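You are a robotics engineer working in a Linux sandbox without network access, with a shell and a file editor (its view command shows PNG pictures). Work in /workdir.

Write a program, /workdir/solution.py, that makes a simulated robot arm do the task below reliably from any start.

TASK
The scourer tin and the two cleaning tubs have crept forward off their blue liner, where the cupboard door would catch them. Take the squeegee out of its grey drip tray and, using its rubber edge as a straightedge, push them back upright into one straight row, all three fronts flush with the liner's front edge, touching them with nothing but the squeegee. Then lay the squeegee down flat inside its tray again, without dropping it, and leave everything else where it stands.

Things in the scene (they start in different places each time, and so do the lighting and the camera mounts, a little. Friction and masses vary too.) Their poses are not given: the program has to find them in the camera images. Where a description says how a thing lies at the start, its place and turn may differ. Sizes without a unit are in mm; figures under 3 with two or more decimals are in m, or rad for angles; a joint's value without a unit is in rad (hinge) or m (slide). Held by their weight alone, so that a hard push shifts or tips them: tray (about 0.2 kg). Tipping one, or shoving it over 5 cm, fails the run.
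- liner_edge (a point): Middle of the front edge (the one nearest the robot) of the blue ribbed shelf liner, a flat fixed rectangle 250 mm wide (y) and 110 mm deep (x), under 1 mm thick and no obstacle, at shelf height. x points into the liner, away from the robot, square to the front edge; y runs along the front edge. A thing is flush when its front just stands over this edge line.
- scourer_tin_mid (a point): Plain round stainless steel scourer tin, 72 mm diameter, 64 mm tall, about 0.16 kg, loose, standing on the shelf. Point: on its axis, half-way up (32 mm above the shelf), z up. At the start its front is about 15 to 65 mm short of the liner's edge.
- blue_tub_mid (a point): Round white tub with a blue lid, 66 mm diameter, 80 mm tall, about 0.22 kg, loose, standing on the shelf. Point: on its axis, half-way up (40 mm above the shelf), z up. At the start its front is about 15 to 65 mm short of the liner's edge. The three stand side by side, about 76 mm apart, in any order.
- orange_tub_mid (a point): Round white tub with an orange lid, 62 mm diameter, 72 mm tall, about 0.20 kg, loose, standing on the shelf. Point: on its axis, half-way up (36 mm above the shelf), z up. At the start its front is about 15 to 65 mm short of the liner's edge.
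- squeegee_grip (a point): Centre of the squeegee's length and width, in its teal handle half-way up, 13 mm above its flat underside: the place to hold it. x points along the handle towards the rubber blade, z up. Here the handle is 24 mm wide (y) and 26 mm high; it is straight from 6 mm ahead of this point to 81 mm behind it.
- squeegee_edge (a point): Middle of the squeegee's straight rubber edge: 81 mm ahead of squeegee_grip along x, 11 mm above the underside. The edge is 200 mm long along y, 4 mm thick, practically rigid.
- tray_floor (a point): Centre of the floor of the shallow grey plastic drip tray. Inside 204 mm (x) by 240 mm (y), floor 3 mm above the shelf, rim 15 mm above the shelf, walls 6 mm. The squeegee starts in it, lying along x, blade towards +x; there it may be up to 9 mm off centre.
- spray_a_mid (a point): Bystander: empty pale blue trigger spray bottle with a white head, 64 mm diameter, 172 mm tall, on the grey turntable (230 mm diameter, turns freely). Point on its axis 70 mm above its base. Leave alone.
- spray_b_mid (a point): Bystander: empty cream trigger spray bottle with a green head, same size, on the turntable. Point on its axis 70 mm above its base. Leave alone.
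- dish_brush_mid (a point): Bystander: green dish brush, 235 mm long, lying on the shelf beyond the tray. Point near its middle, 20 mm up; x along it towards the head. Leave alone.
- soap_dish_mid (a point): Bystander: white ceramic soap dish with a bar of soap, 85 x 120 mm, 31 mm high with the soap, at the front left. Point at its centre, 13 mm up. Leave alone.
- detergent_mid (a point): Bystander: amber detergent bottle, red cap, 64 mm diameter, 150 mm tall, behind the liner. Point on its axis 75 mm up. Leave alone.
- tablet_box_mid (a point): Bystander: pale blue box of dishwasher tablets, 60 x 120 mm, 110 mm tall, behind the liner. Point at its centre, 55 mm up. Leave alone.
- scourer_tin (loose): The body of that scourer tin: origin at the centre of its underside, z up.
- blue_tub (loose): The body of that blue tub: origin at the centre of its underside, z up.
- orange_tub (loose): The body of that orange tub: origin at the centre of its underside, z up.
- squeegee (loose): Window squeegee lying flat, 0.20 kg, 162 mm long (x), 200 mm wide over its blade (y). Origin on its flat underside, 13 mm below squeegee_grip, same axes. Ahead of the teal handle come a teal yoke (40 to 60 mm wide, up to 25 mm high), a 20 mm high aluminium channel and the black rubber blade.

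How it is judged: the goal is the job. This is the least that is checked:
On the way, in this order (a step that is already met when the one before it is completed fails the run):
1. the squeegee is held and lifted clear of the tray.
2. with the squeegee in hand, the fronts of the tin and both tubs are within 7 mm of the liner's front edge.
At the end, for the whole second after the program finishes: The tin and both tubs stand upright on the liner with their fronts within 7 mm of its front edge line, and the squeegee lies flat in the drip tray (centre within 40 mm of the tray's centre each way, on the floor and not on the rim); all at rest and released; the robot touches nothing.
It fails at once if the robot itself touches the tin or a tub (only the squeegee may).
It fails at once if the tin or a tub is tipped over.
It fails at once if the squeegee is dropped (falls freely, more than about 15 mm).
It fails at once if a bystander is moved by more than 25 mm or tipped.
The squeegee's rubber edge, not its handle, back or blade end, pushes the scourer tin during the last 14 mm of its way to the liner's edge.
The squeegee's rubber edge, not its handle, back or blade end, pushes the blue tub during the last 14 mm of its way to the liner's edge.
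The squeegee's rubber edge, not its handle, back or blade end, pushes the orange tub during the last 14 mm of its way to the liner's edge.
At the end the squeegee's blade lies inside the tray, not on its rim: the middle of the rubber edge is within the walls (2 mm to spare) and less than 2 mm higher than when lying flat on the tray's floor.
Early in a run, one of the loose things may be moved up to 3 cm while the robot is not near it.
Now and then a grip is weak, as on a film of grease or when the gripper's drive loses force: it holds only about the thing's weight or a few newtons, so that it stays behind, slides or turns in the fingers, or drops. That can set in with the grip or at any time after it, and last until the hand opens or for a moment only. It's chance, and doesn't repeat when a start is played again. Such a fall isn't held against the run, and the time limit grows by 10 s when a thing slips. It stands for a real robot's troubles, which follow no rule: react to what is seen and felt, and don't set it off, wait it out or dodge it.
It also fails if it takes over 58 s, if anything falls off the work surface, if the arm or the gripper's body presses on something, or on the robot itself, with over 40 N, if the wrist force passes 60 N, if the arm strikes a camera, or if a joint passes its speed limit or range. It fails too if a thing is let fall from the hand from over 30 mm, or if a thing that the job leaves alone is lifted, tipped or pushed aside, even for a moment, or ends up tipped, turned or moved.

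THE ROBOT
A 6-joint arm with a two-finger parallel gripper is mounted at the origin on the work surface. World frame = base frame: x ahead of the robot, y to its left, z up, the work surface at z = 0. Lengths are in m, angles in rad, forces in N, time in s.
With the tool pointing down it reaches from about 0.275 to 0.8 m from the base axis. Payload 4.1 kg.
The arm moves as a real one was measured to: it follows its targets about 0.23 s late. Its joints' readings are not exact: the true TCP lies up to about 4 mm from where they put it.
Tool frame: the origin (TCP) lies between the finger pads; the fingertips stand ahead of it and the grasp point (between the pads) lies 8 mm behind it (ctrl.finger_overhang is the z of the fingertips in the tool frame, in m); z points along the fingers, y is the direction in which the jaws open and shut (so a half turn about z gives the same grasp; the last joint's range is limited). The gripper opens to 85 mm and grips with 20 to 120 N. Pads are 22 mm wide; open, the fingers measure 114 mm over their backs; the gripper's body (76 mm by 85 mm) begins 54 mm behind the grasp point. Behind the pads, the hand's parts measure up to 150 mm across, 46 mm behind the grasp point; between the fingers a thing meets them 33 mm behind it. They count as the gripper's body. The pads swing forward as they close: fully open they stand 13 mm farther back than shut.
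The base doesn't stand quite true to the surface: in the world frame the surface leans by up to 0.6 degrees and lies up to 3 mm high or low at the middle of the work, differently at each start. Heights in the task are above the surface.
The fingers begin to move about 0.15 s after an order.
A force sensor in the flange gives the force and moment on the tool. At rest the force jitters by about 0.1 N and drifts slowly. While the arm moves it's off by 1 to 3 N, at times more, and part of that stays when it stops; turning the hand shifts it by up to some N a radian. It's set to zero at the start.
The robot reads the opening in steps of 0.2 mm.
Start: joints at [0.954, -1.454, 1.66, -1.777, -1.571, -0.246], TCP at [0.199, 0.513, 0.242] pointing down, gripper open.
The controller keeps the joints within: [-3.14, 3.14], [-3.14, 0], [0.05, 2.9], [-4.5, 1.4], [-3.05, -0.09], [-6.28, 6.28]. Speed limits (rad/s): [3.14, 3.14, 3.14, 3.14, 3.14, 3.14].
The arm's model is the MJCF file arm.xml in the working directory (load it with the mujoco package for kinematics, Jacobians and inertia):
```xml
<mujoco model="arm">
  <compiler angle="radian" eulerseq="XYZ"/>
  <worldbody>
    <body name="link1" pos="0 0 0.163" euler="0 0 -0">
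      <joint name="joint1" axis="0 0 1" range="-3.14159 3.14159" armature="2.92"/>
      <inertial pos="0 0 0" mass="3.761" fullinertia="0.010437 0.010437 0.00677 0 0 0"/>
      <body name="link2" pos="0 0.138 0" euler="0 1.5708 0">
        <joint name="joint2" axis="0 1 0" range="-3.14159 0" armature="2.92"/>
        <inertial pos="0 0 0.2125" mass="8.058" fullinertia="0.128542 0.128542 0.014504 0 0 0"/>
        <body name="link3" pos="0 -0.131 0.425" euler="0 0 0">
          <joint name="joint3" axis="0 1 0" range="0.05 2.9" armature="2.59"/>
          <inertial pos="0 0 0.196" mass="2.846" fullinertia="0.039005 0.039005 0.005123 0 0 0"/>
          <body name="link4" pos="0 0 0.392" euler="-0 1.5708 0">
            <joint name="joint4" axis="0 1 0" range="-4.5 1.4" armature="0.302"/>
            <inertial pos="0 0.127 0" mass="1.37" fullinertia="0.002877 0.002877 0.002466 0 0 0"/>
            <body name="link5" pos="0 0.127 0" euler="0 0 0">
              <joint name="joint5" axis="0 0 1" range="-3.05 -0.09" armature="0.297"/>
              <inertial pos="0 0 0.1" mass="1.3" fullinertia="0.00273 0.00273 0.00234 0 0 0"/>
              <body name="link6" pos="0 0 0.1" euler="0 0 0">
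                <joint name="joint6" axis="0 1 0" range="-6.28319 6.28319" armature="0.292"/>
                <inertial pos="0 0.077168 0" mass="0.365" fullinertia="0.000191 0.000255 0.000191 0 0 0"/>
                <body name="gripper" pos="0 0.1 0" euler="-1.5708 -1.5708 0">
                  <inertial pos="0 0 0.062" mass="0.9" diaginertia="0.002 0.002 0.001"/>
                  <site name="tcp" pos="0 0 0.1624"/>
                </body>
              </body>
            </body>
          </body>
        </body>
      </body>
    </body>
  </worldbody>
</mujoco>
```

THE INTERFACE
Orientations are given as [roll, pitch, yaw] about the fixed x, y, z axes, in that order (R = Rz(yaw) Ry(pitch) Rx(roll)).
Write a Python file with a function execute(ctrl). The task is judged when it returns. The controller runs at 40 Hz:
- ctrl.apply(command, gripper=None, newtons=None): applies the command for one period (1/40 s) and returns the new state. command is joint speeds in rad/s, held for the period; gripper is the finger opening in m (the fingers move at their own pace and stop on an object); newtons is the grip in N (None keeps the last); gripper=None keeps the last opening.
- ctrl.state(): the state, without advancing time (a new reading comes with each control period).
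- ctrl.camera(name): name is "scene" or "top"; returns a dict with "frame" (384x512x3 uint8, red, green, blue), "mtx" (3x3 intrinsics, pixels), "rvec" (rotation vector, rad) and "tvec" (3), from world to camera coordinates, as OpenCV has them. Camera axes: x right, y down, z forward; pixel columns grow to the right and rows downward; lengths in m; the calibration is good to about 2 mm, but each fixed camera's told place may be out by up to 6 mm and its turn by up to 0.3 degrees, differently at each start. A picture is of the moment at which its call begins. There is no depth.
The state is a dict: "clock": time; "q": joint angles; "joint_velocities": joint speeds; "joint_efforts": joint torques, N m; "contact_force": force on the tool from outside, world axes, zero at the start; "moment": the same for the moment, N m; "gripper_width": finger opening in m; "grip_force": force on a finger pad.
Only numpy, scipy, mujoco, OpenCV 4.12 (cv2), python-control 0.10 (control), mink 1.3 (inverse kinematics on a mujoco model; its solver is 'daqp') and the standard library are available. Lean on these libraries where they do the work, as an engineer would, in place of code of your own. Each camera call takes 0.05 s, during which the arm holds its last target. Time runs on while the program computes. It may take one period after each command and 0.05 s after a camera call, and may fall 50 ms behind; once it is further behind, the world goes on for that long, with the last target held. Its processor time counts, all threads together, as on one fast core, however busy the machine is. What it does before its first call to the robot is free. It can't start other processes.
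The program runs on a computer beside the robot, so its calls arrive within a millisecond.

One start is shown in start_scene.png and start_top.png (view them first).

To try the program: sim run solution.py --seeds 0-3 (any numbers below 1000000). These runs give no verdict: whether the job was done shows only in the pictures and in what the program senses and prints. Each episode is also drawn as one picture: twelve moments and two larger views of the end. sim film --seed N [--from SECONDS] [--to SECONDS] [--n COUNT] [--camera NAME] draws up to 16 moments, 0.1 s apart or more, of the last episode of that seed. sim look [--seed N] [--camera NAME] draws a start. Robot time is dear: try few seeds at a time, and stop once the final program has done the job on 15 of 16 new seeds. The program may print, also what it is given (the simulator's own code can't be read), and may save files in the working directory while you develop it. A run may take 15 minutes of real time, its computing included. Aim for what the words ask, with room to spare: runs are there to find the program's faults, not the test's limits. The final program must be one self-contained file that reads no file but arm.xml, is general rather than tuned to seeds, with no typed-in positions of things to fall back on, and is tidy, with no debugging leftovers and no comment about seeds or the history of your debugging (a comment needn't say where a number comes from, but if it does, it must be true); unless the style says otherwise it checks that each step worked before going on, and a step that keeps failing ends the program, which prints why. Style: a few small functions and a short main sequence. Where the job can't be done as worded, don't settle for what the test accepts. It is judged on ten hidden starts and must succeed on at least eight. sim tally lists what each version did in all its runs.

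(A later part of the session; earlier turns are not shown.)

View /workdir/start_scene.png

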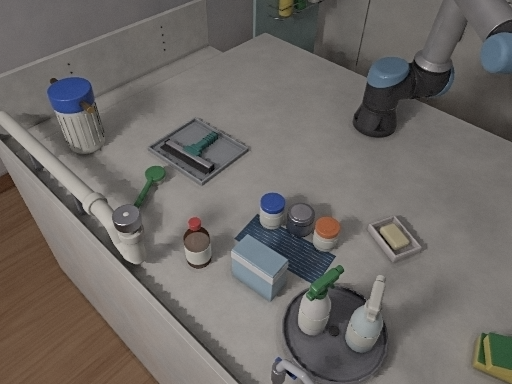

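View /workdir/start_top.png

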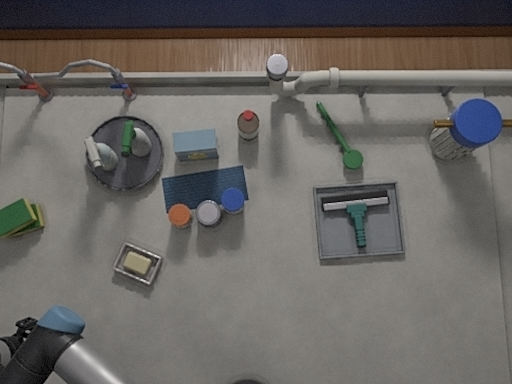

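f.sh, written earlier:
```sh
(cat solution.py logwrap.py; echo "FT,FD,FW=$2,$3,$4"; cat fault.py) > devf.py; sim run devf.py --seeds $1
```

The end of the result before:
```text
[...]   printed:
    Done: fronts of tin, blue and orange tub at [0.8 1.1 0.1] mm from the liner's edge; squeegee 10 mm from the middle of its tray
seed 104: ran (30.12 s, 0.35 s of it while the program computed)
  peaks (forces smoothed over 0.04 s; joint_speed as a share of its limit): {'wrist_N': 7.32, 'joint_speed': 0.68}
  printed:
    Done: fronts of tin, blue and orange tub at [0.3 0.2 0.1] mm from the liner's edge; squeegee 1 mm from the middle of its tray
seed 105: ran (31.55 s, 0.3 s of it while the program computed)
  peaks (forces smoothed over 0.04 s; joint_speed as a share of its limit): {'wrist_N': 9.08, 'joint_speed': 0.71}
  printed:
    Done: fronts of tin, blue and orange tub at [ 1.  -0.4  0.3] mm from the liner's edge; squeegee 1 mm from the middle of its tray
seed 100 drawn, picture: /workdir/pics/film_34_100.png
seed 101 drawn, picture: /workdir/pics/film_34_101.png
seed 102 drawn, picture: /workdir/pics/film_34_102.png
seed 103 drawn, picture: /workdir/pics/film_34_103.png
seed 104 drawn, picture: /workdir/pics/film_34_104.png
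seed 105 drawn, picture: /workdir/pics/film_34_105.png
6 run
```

```bash
cd /workdir; cat > ends.py <<'E'
import cv2,glob,sys,os,numpy as np
ims=[]
for s in range(int(sys.argv[1]),int(sys.argv[2])+1):
    im=cv2.imread(max(glob.glob(f'pics/film_*_{s}.png'),key=os.path.getmtime))
    a=cv2.resize(np.hstack([im[795:1045,130:540],im[775:1025,760:1030]]),None,fx=1.45,fy=1.45,interpolation=cv2.INTER_CUBIC)
    cv2.putText(a,str(s),(5,25),0,.8,(0,255,255),2);ims.append(cv2.convertScaleAbs(a,alpha=1.3))
if len(ims)%2: ims.append(ims[0]*0)
cv2.imwrite('a.png',np.vstack([np.hstack(ims[i:i+2]) for i in range(0,len(ims),2)]))
E
python ends.py 100 105
```

View /workdir/a.png

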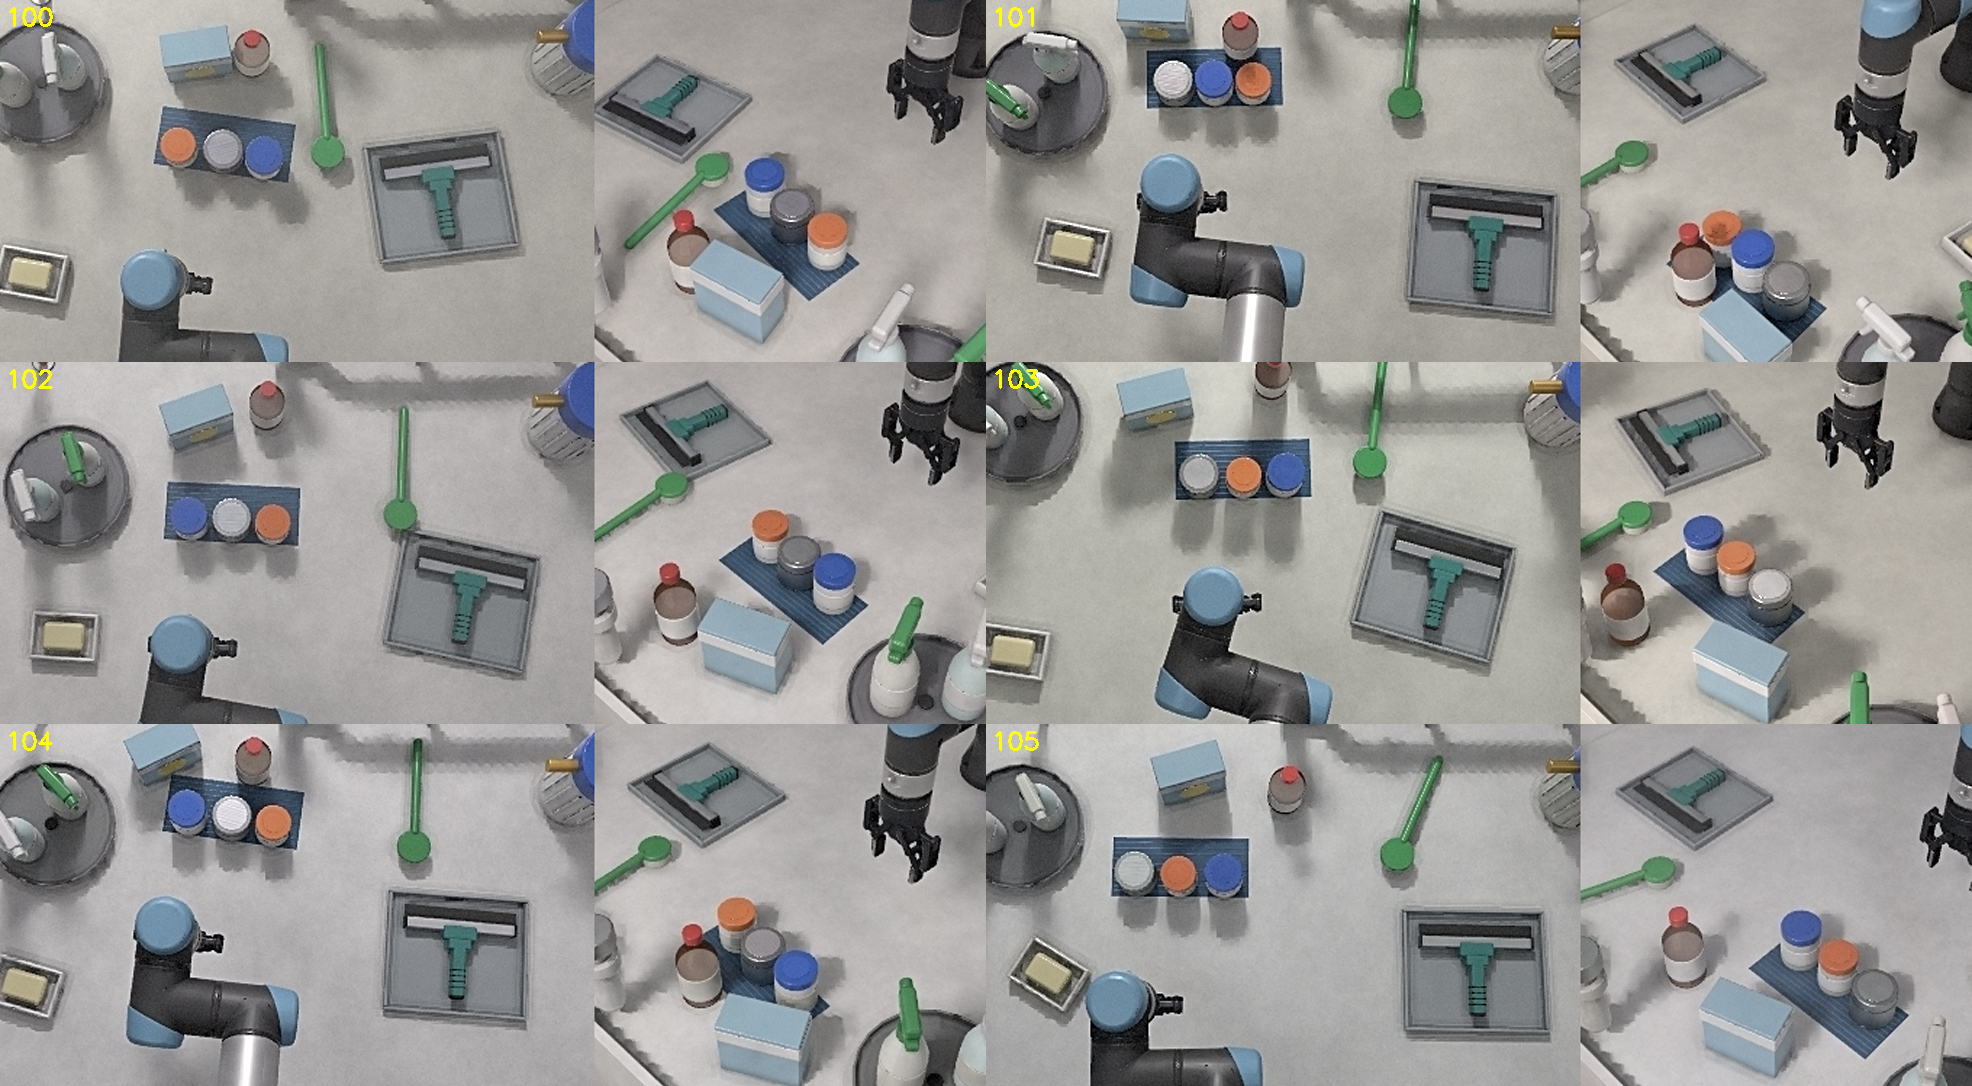

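```bash
cd /workdir; sim run solution.py --seeds 106-110 | grep -v drawn; sim run solution.py --seeds 111-115 | grep -v drawn; python ends.py 106 115
python - <<'E'
import cv2,glob,os,numpy as np
ims=[]
for s in range(100,116):
    im=cv2.imread(max(glob.glob(f'pics/film_*_{s}.png'),key=os.path.getmtime))
    a,b=im[:225,:300],im[450:675,900:1200]
    d=cv2.convertScaleAbs(cv2.absdiff(a,b).astype('f4')*3+a*.35);d=cv2.resize(d,None,fx=1.5,fy=1.5);cv2.putText(d,str(s),(5,330),0,.7,(0,255,255),2);ims.append(d)
cv2.imwrite('b.png',np.vstack([np.hstack(ims[i:i+4]) for i in range(0,16,4)]))
E
```

View /workdir/a.png

View /workdir/b.png

```text
seed 106: ran (41.83 s, 0.68 s of it while the program computed)
  peaks (forces smoothed over 0.04 s; joint_speed as a share of its limit): {'wrist_N': 28.0, 'joint_speed': 0.6}
  printed:
    At 11.8 s the squeegee met the shelf too soon
    Done: fronts of tin, blue and orange tub at [ 0.8  1.5 -0.6] mm from the liner's edge; squeegee 1 mm from the middle of its tray
seed 107: ran (30.8 s, 0.35 s of it while the program computed)
  peaks (forces smoothed over 0.04 s; joint_speed as a share of its limit): {'wrist_N': 6.01, 'joint_speed': 0.69}
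  printed:
    Done: fronts of tin, blue and orange tub at [ 1.   1.7 -0.3] mm from the liner's edge; squeegee 2 mm from the middle of its tray
seed 108: ran (31.01 s, 0.38 s of it while the program computed)
  peaks (forces smoothed over 0.04 s; joint_speed as a share of its limit): {'wrist_N': 7.43, 'joint_speed': 0.67}
  printed:
    Done: fronts of tin, blue and orange tub at [0.8 0.6 0.4] mm from the liner's edge; squeegee 2 mm from the middle of its tray
seed 109: ran (30.82 s, 0.28 s of it while the program computed)
  peaks (forces smoothed over 0.04 s; joint_speed as a share of its limit): {'wrist_N': 8.94, 'joint_speed': 0.64}
  printed:
    Done: fronts of tin, blue and orange tub at [ 1.  -0.2 -0. ] mm from the liner's edge; squeegee 1 mm from the middle of its tray
seed 110: ran (30.69 s, 0.27 s of it while the program computed)
  peaks (forces smoothed over 0.04 s; joint_speed as a share of its limit): {'wrist_N': 7.15, 'joint_speed': 0.63}
  printed:
    Done: fronts of tin, blue and orange tub at [1.5 1.4 0.1] mm from the liner's edge; squeegee 2 mm from the middle of its tray
5 run
seed 111: ran (30.83 s, 0.33 s of it while the program computed)
  peaks (forces smoothed over 0.04 s; joint_speed as a share of its limit): {'wrist_N': 8.35, 'joint_speed': 0.67}
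  printed:
    Done: fronts of tin, blue and orange tub at [0.8 0.9 0.3] mm from the liner's edge; squeegee 3 mm from the middle of its tray
seed 112: ran (30.57 s, 0.29 s of it while the program computed)
  peaks (forces smoothed over 0.04 s; joint_speed as a share of its limit): {'wrist_N': 7.93, 'joint_speed': 0.62}
  printed:
    Done: fronts of tin, blue and orange tub at [ 1.7 -0.4  1.4] mm from the liner's edge; squeegee 3 mm from the middle of its tray
seed 113: ran (30.73 s, 0.26 s of it while the program computed)
  peaks (forces smoothed over 0.04 s; joint_speed as a share of its limit): {'wrist_N': 9.55, 'joint_speed': 0.68}
  printed:
    Done: fronts of tin, blue and orange tub at [1.1 0.  0.2] mm from the liner's edge; squeegee 2 mm from the middle of its tray
seed 114: ran (29.07 s, 0.39 s of it while the program computed)
  peaks (forces smoothed over 0.04 s; joint_speed as a share of its limit): {'wrist_N': 8.26, 'joint_speed': 0.64}
  printed:
    Done: fronts of tin, blue and orange tub at [ 1.4 -0.3 -0.2] mm from the liner's edge; squeegee 3 mm from the middle of its tray
seed 115: ran (29.99 s, 0.24 s of it while the program computed)
  peaks (forces smoothed over 0.04 s; joint_speed as a share of its limit): {'wrist_N': 8.55, 'joint_speed': 0.62}
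  printed:
    Done: fronts of tin, blue and orange tub at [ 1.8  1.7 -1.1] mm from the liner's edge; squeegee 2 mm from the middle of its tray
5 run
```

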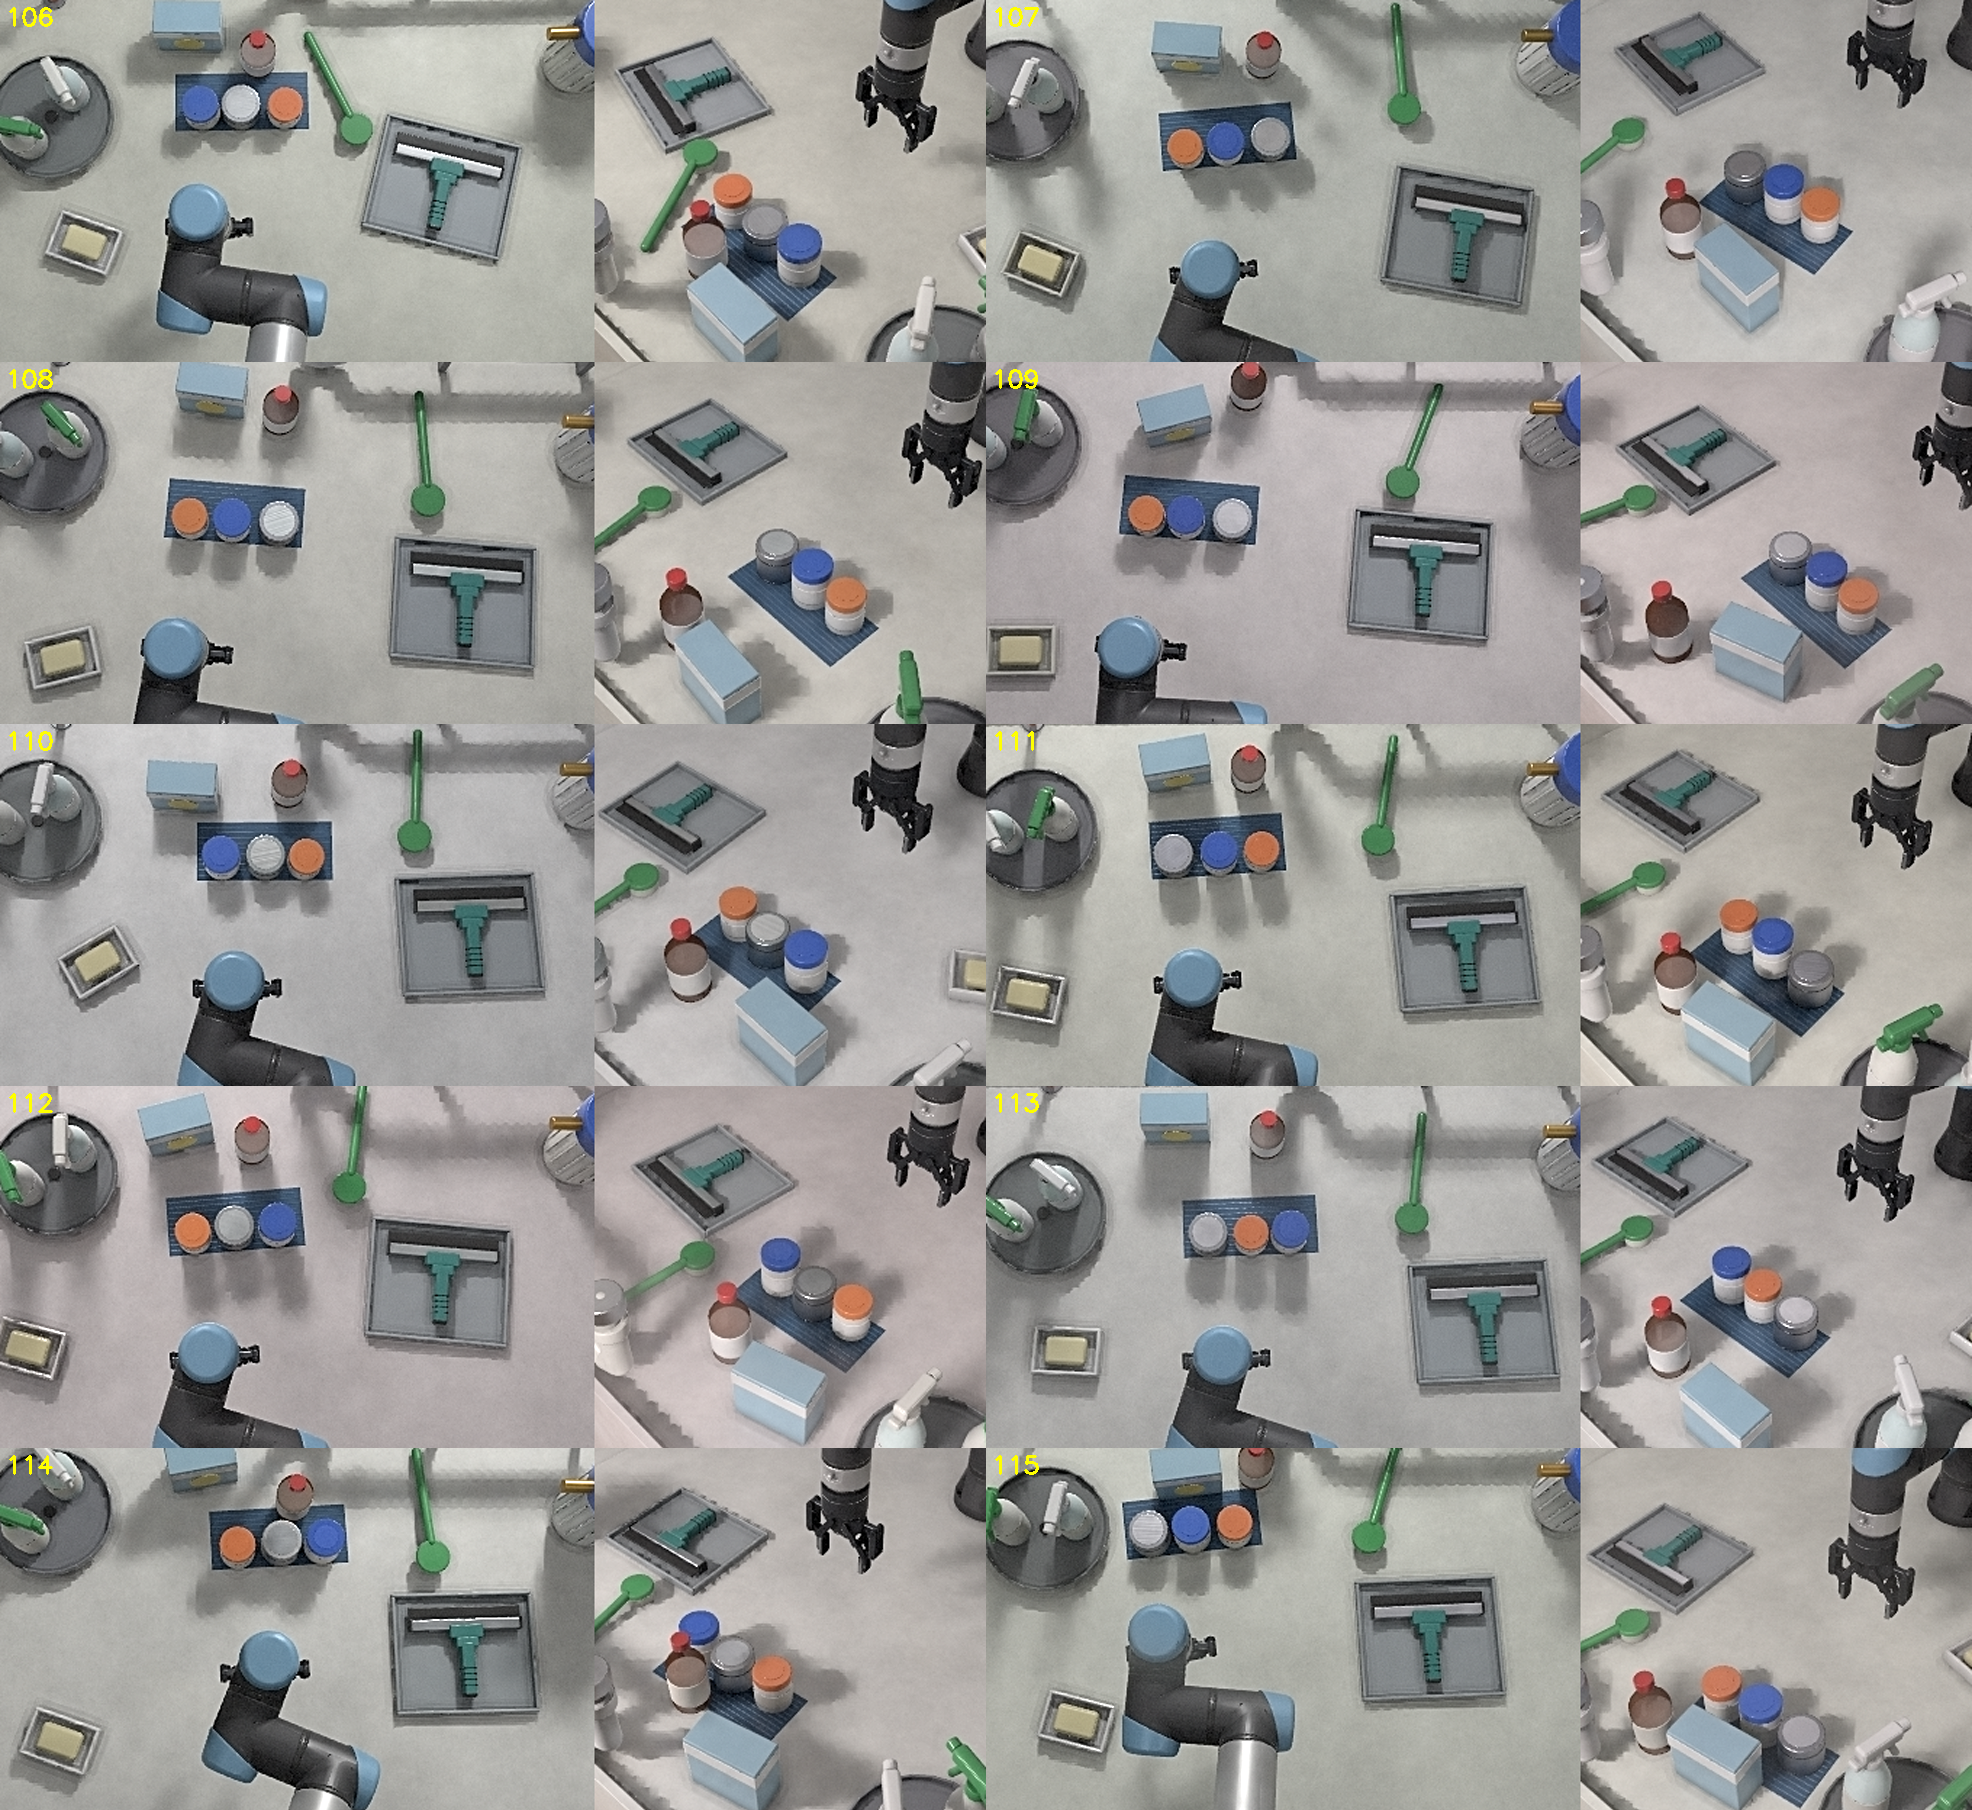

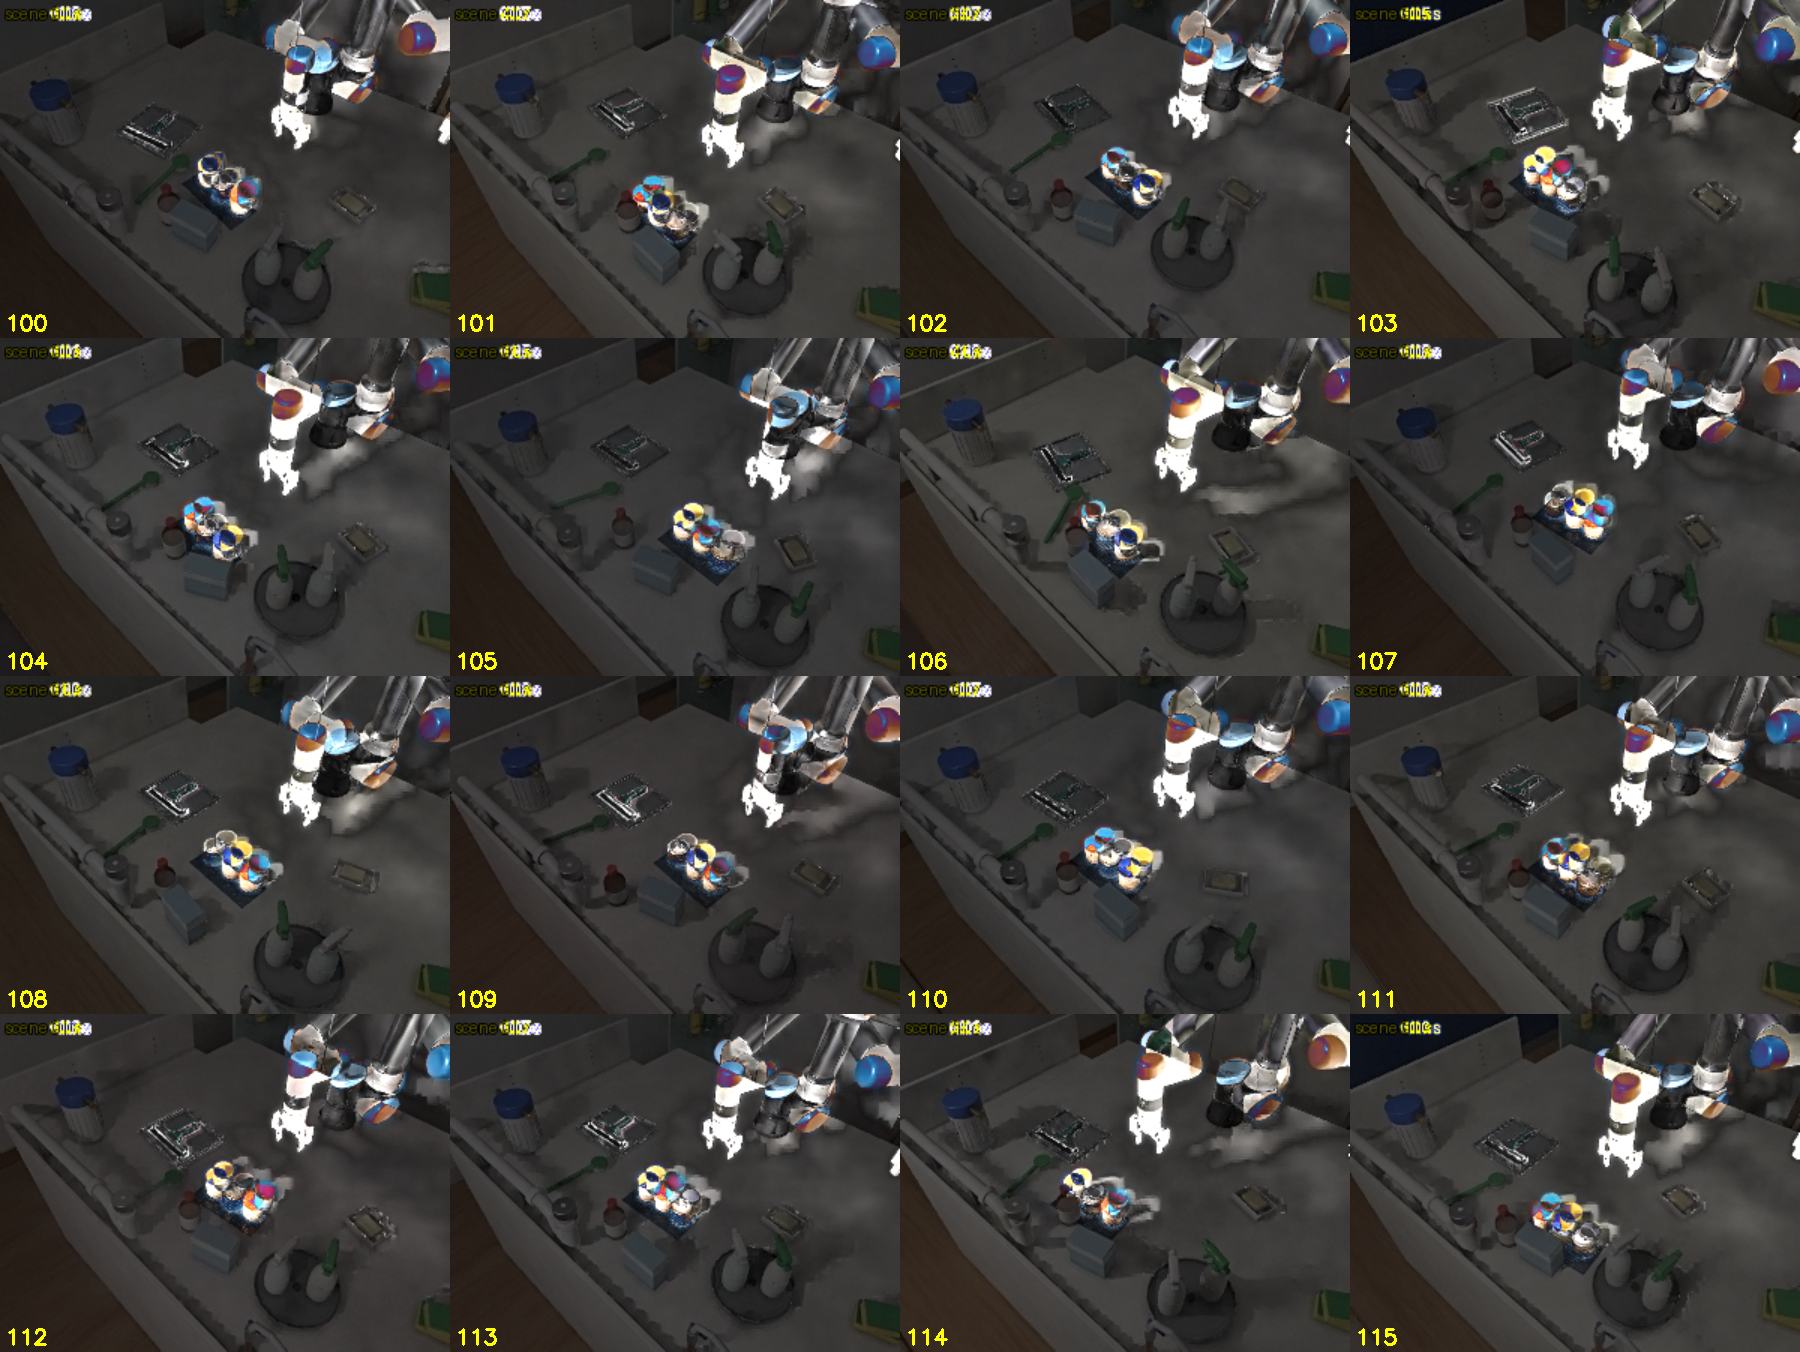

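```bash
cd /workdir; a=$(sim film --seed 106 --from 10.4 --to 14.6 --n 8 | awk '{print $2}'); b=$(sim film --seed 101 --from 6.1 --to 7.5 --n 8| awk '{print $2}'); python -c "
import cv2,numpy as np
def t(f,x,y):
    im=cv2.imread(f);T=[cv2.resize(im[300*(i//3)+y:300*(i//3)+y+110,400*(i%3)+x:400*(i%3)+x+130],None,fx=3,fy=3,interpolation=cv2.INTER_CUBIC) for i in range(8)]
    return np.vstack([np.hstack(T[:4]),np.hstack(T[4:])])
cv2.imwrite('a.png',np.vstack([t('$a',170,90),t('$b',95,40)]))"; sim tally; mkdir -p dev; mv cap.py v.py v2.py vis.py mot.py t?.py dev.py devf.py fault.py f.sh logwrap.py ends.py data b.png dev/; ls
```

View /workdir/a.png

```text
version 1, cap.py: 12 runs, on seeds 0-11; peak wrist force 0 N, highest fall 0 mm, largest shift of a thing to be left alone 0 mm
version 2, dev.py: 3 runs, on seeds 0-2; peak wrist force 27 N, highest fall 0 mm, largest shift of a thing to be left alone 0 mm
version 3, dev.py: 5 runs, on seeds 3-7; peak wrist force 9 N, highest fall 0 mm, largest shift of a thing to be left alone 2 mm
version 4, devf.py: 1 runs, on seeds 8; peak wrist force 10 N, highest fall 28 mm, largest shift of a thing to be left alone 0 mm
version 5, devf.py: 1 runs, on seeds 9; peak wrist force 63 N, highest fall 0 mm, largest shift of a thing to be left alone 0 mm
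version 6, devf.py: 1 runs, on seeds 10; peak wrist force 9 N, highest fall 25 mm, largest shift of a thing to be left alone 0 mm
version 7, devf.py: 1 runs, on seeds 11; peak wrist force 9 N, highest fall 0 mm, largest shift of a thing to be left alone 0 mm
version 8, devf.py: 1 runs, on seeds 12; peak wrist force 16 N, highest fall 8 mm, largest shift of a thing to be left alone 10 mm
version 9, devf.py: 1 runs, on seeds 13; peak wrist force 11 N, highest fall 0 mm, largest shift of a thing to be left alone 0 mm
version 10, devf.py: 1 runs, on seeds 12; peak wrist force 18 N, highest fall 1 mm, largest shift of a thing to be left alone 0 mm
version 11, devf.py: 1 runs, on seeds 14; peak wrist force 15 N, highest fall 0 mm, largest shift of a thing to be left alone 0 mm
version 12, solution.py as it stands: 16 runs, on seeds 100-115; peak wrist force 28 N, highest fall 1 mm, largest shift of a thing to be left alone 0 mm
a.png
arm.xml
c.png
dev
pics
solution.py
start_scene.png
start_top.png
```

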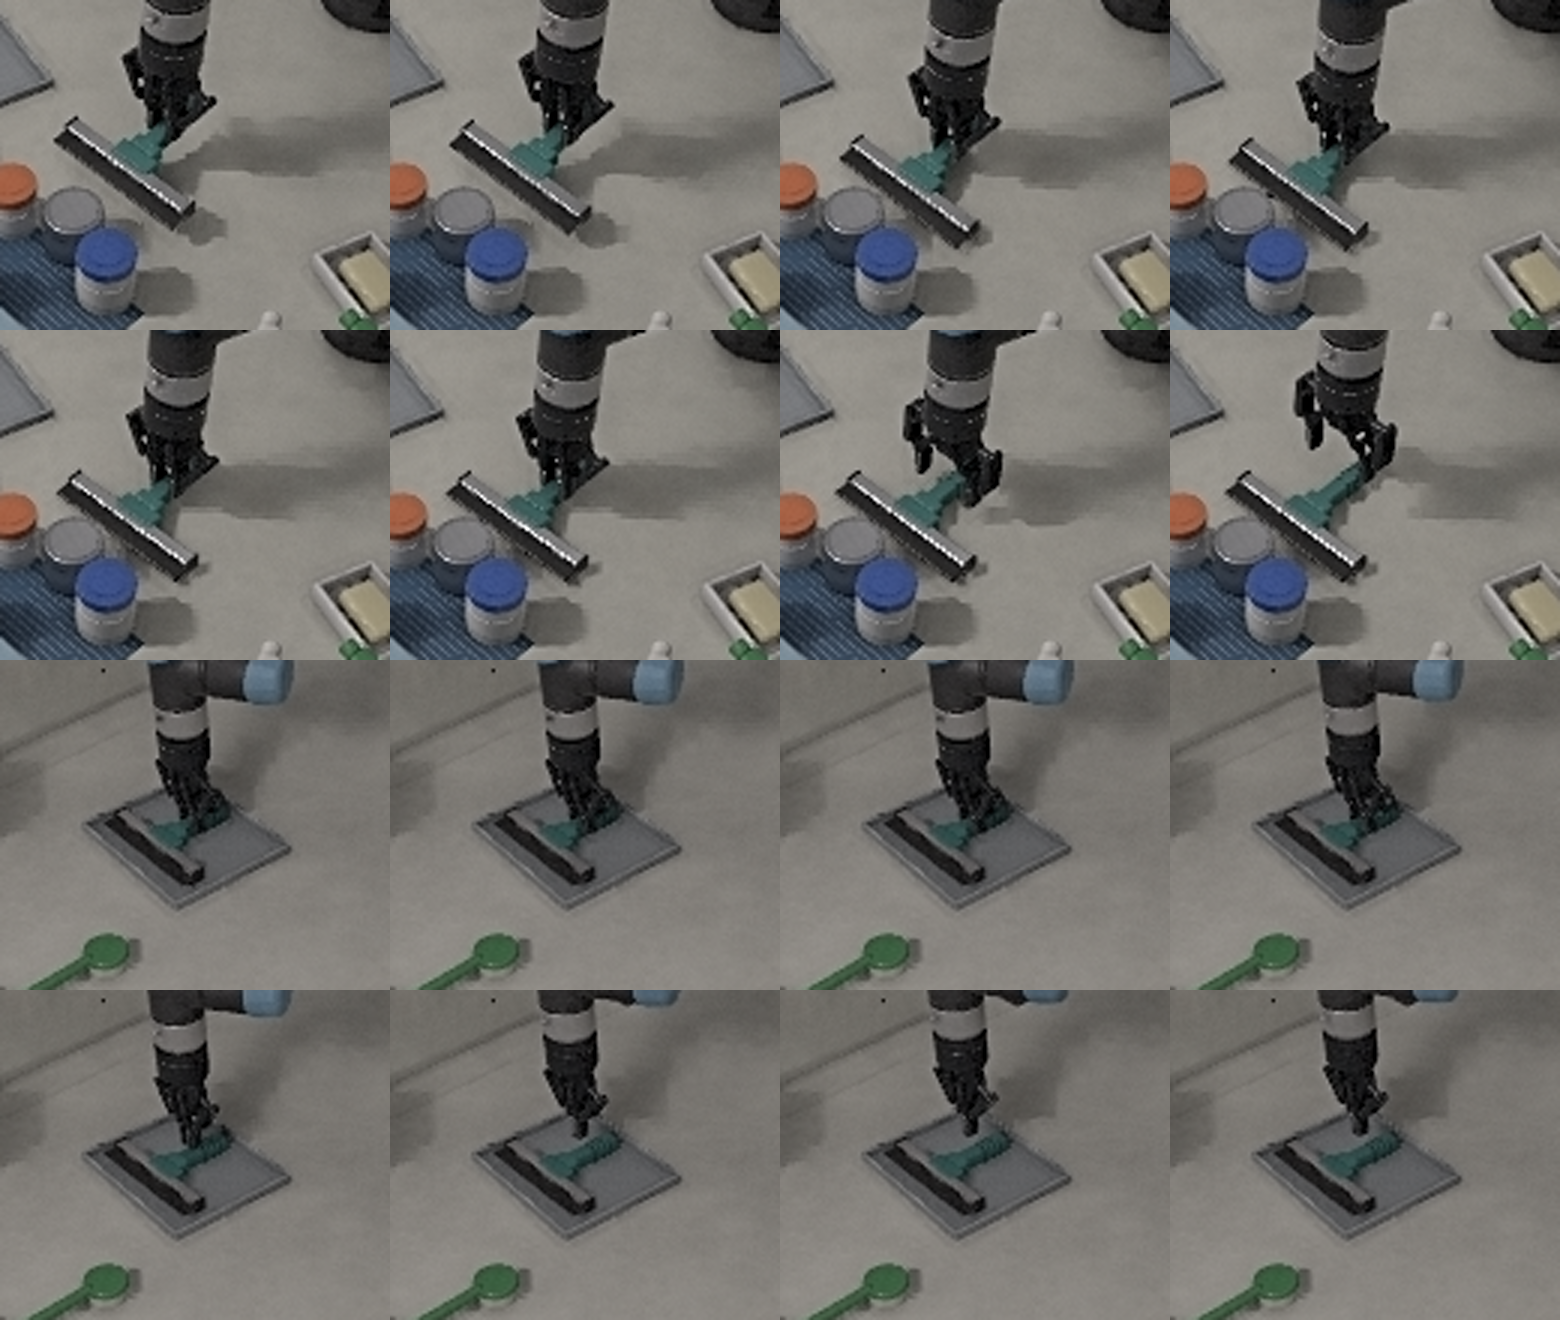

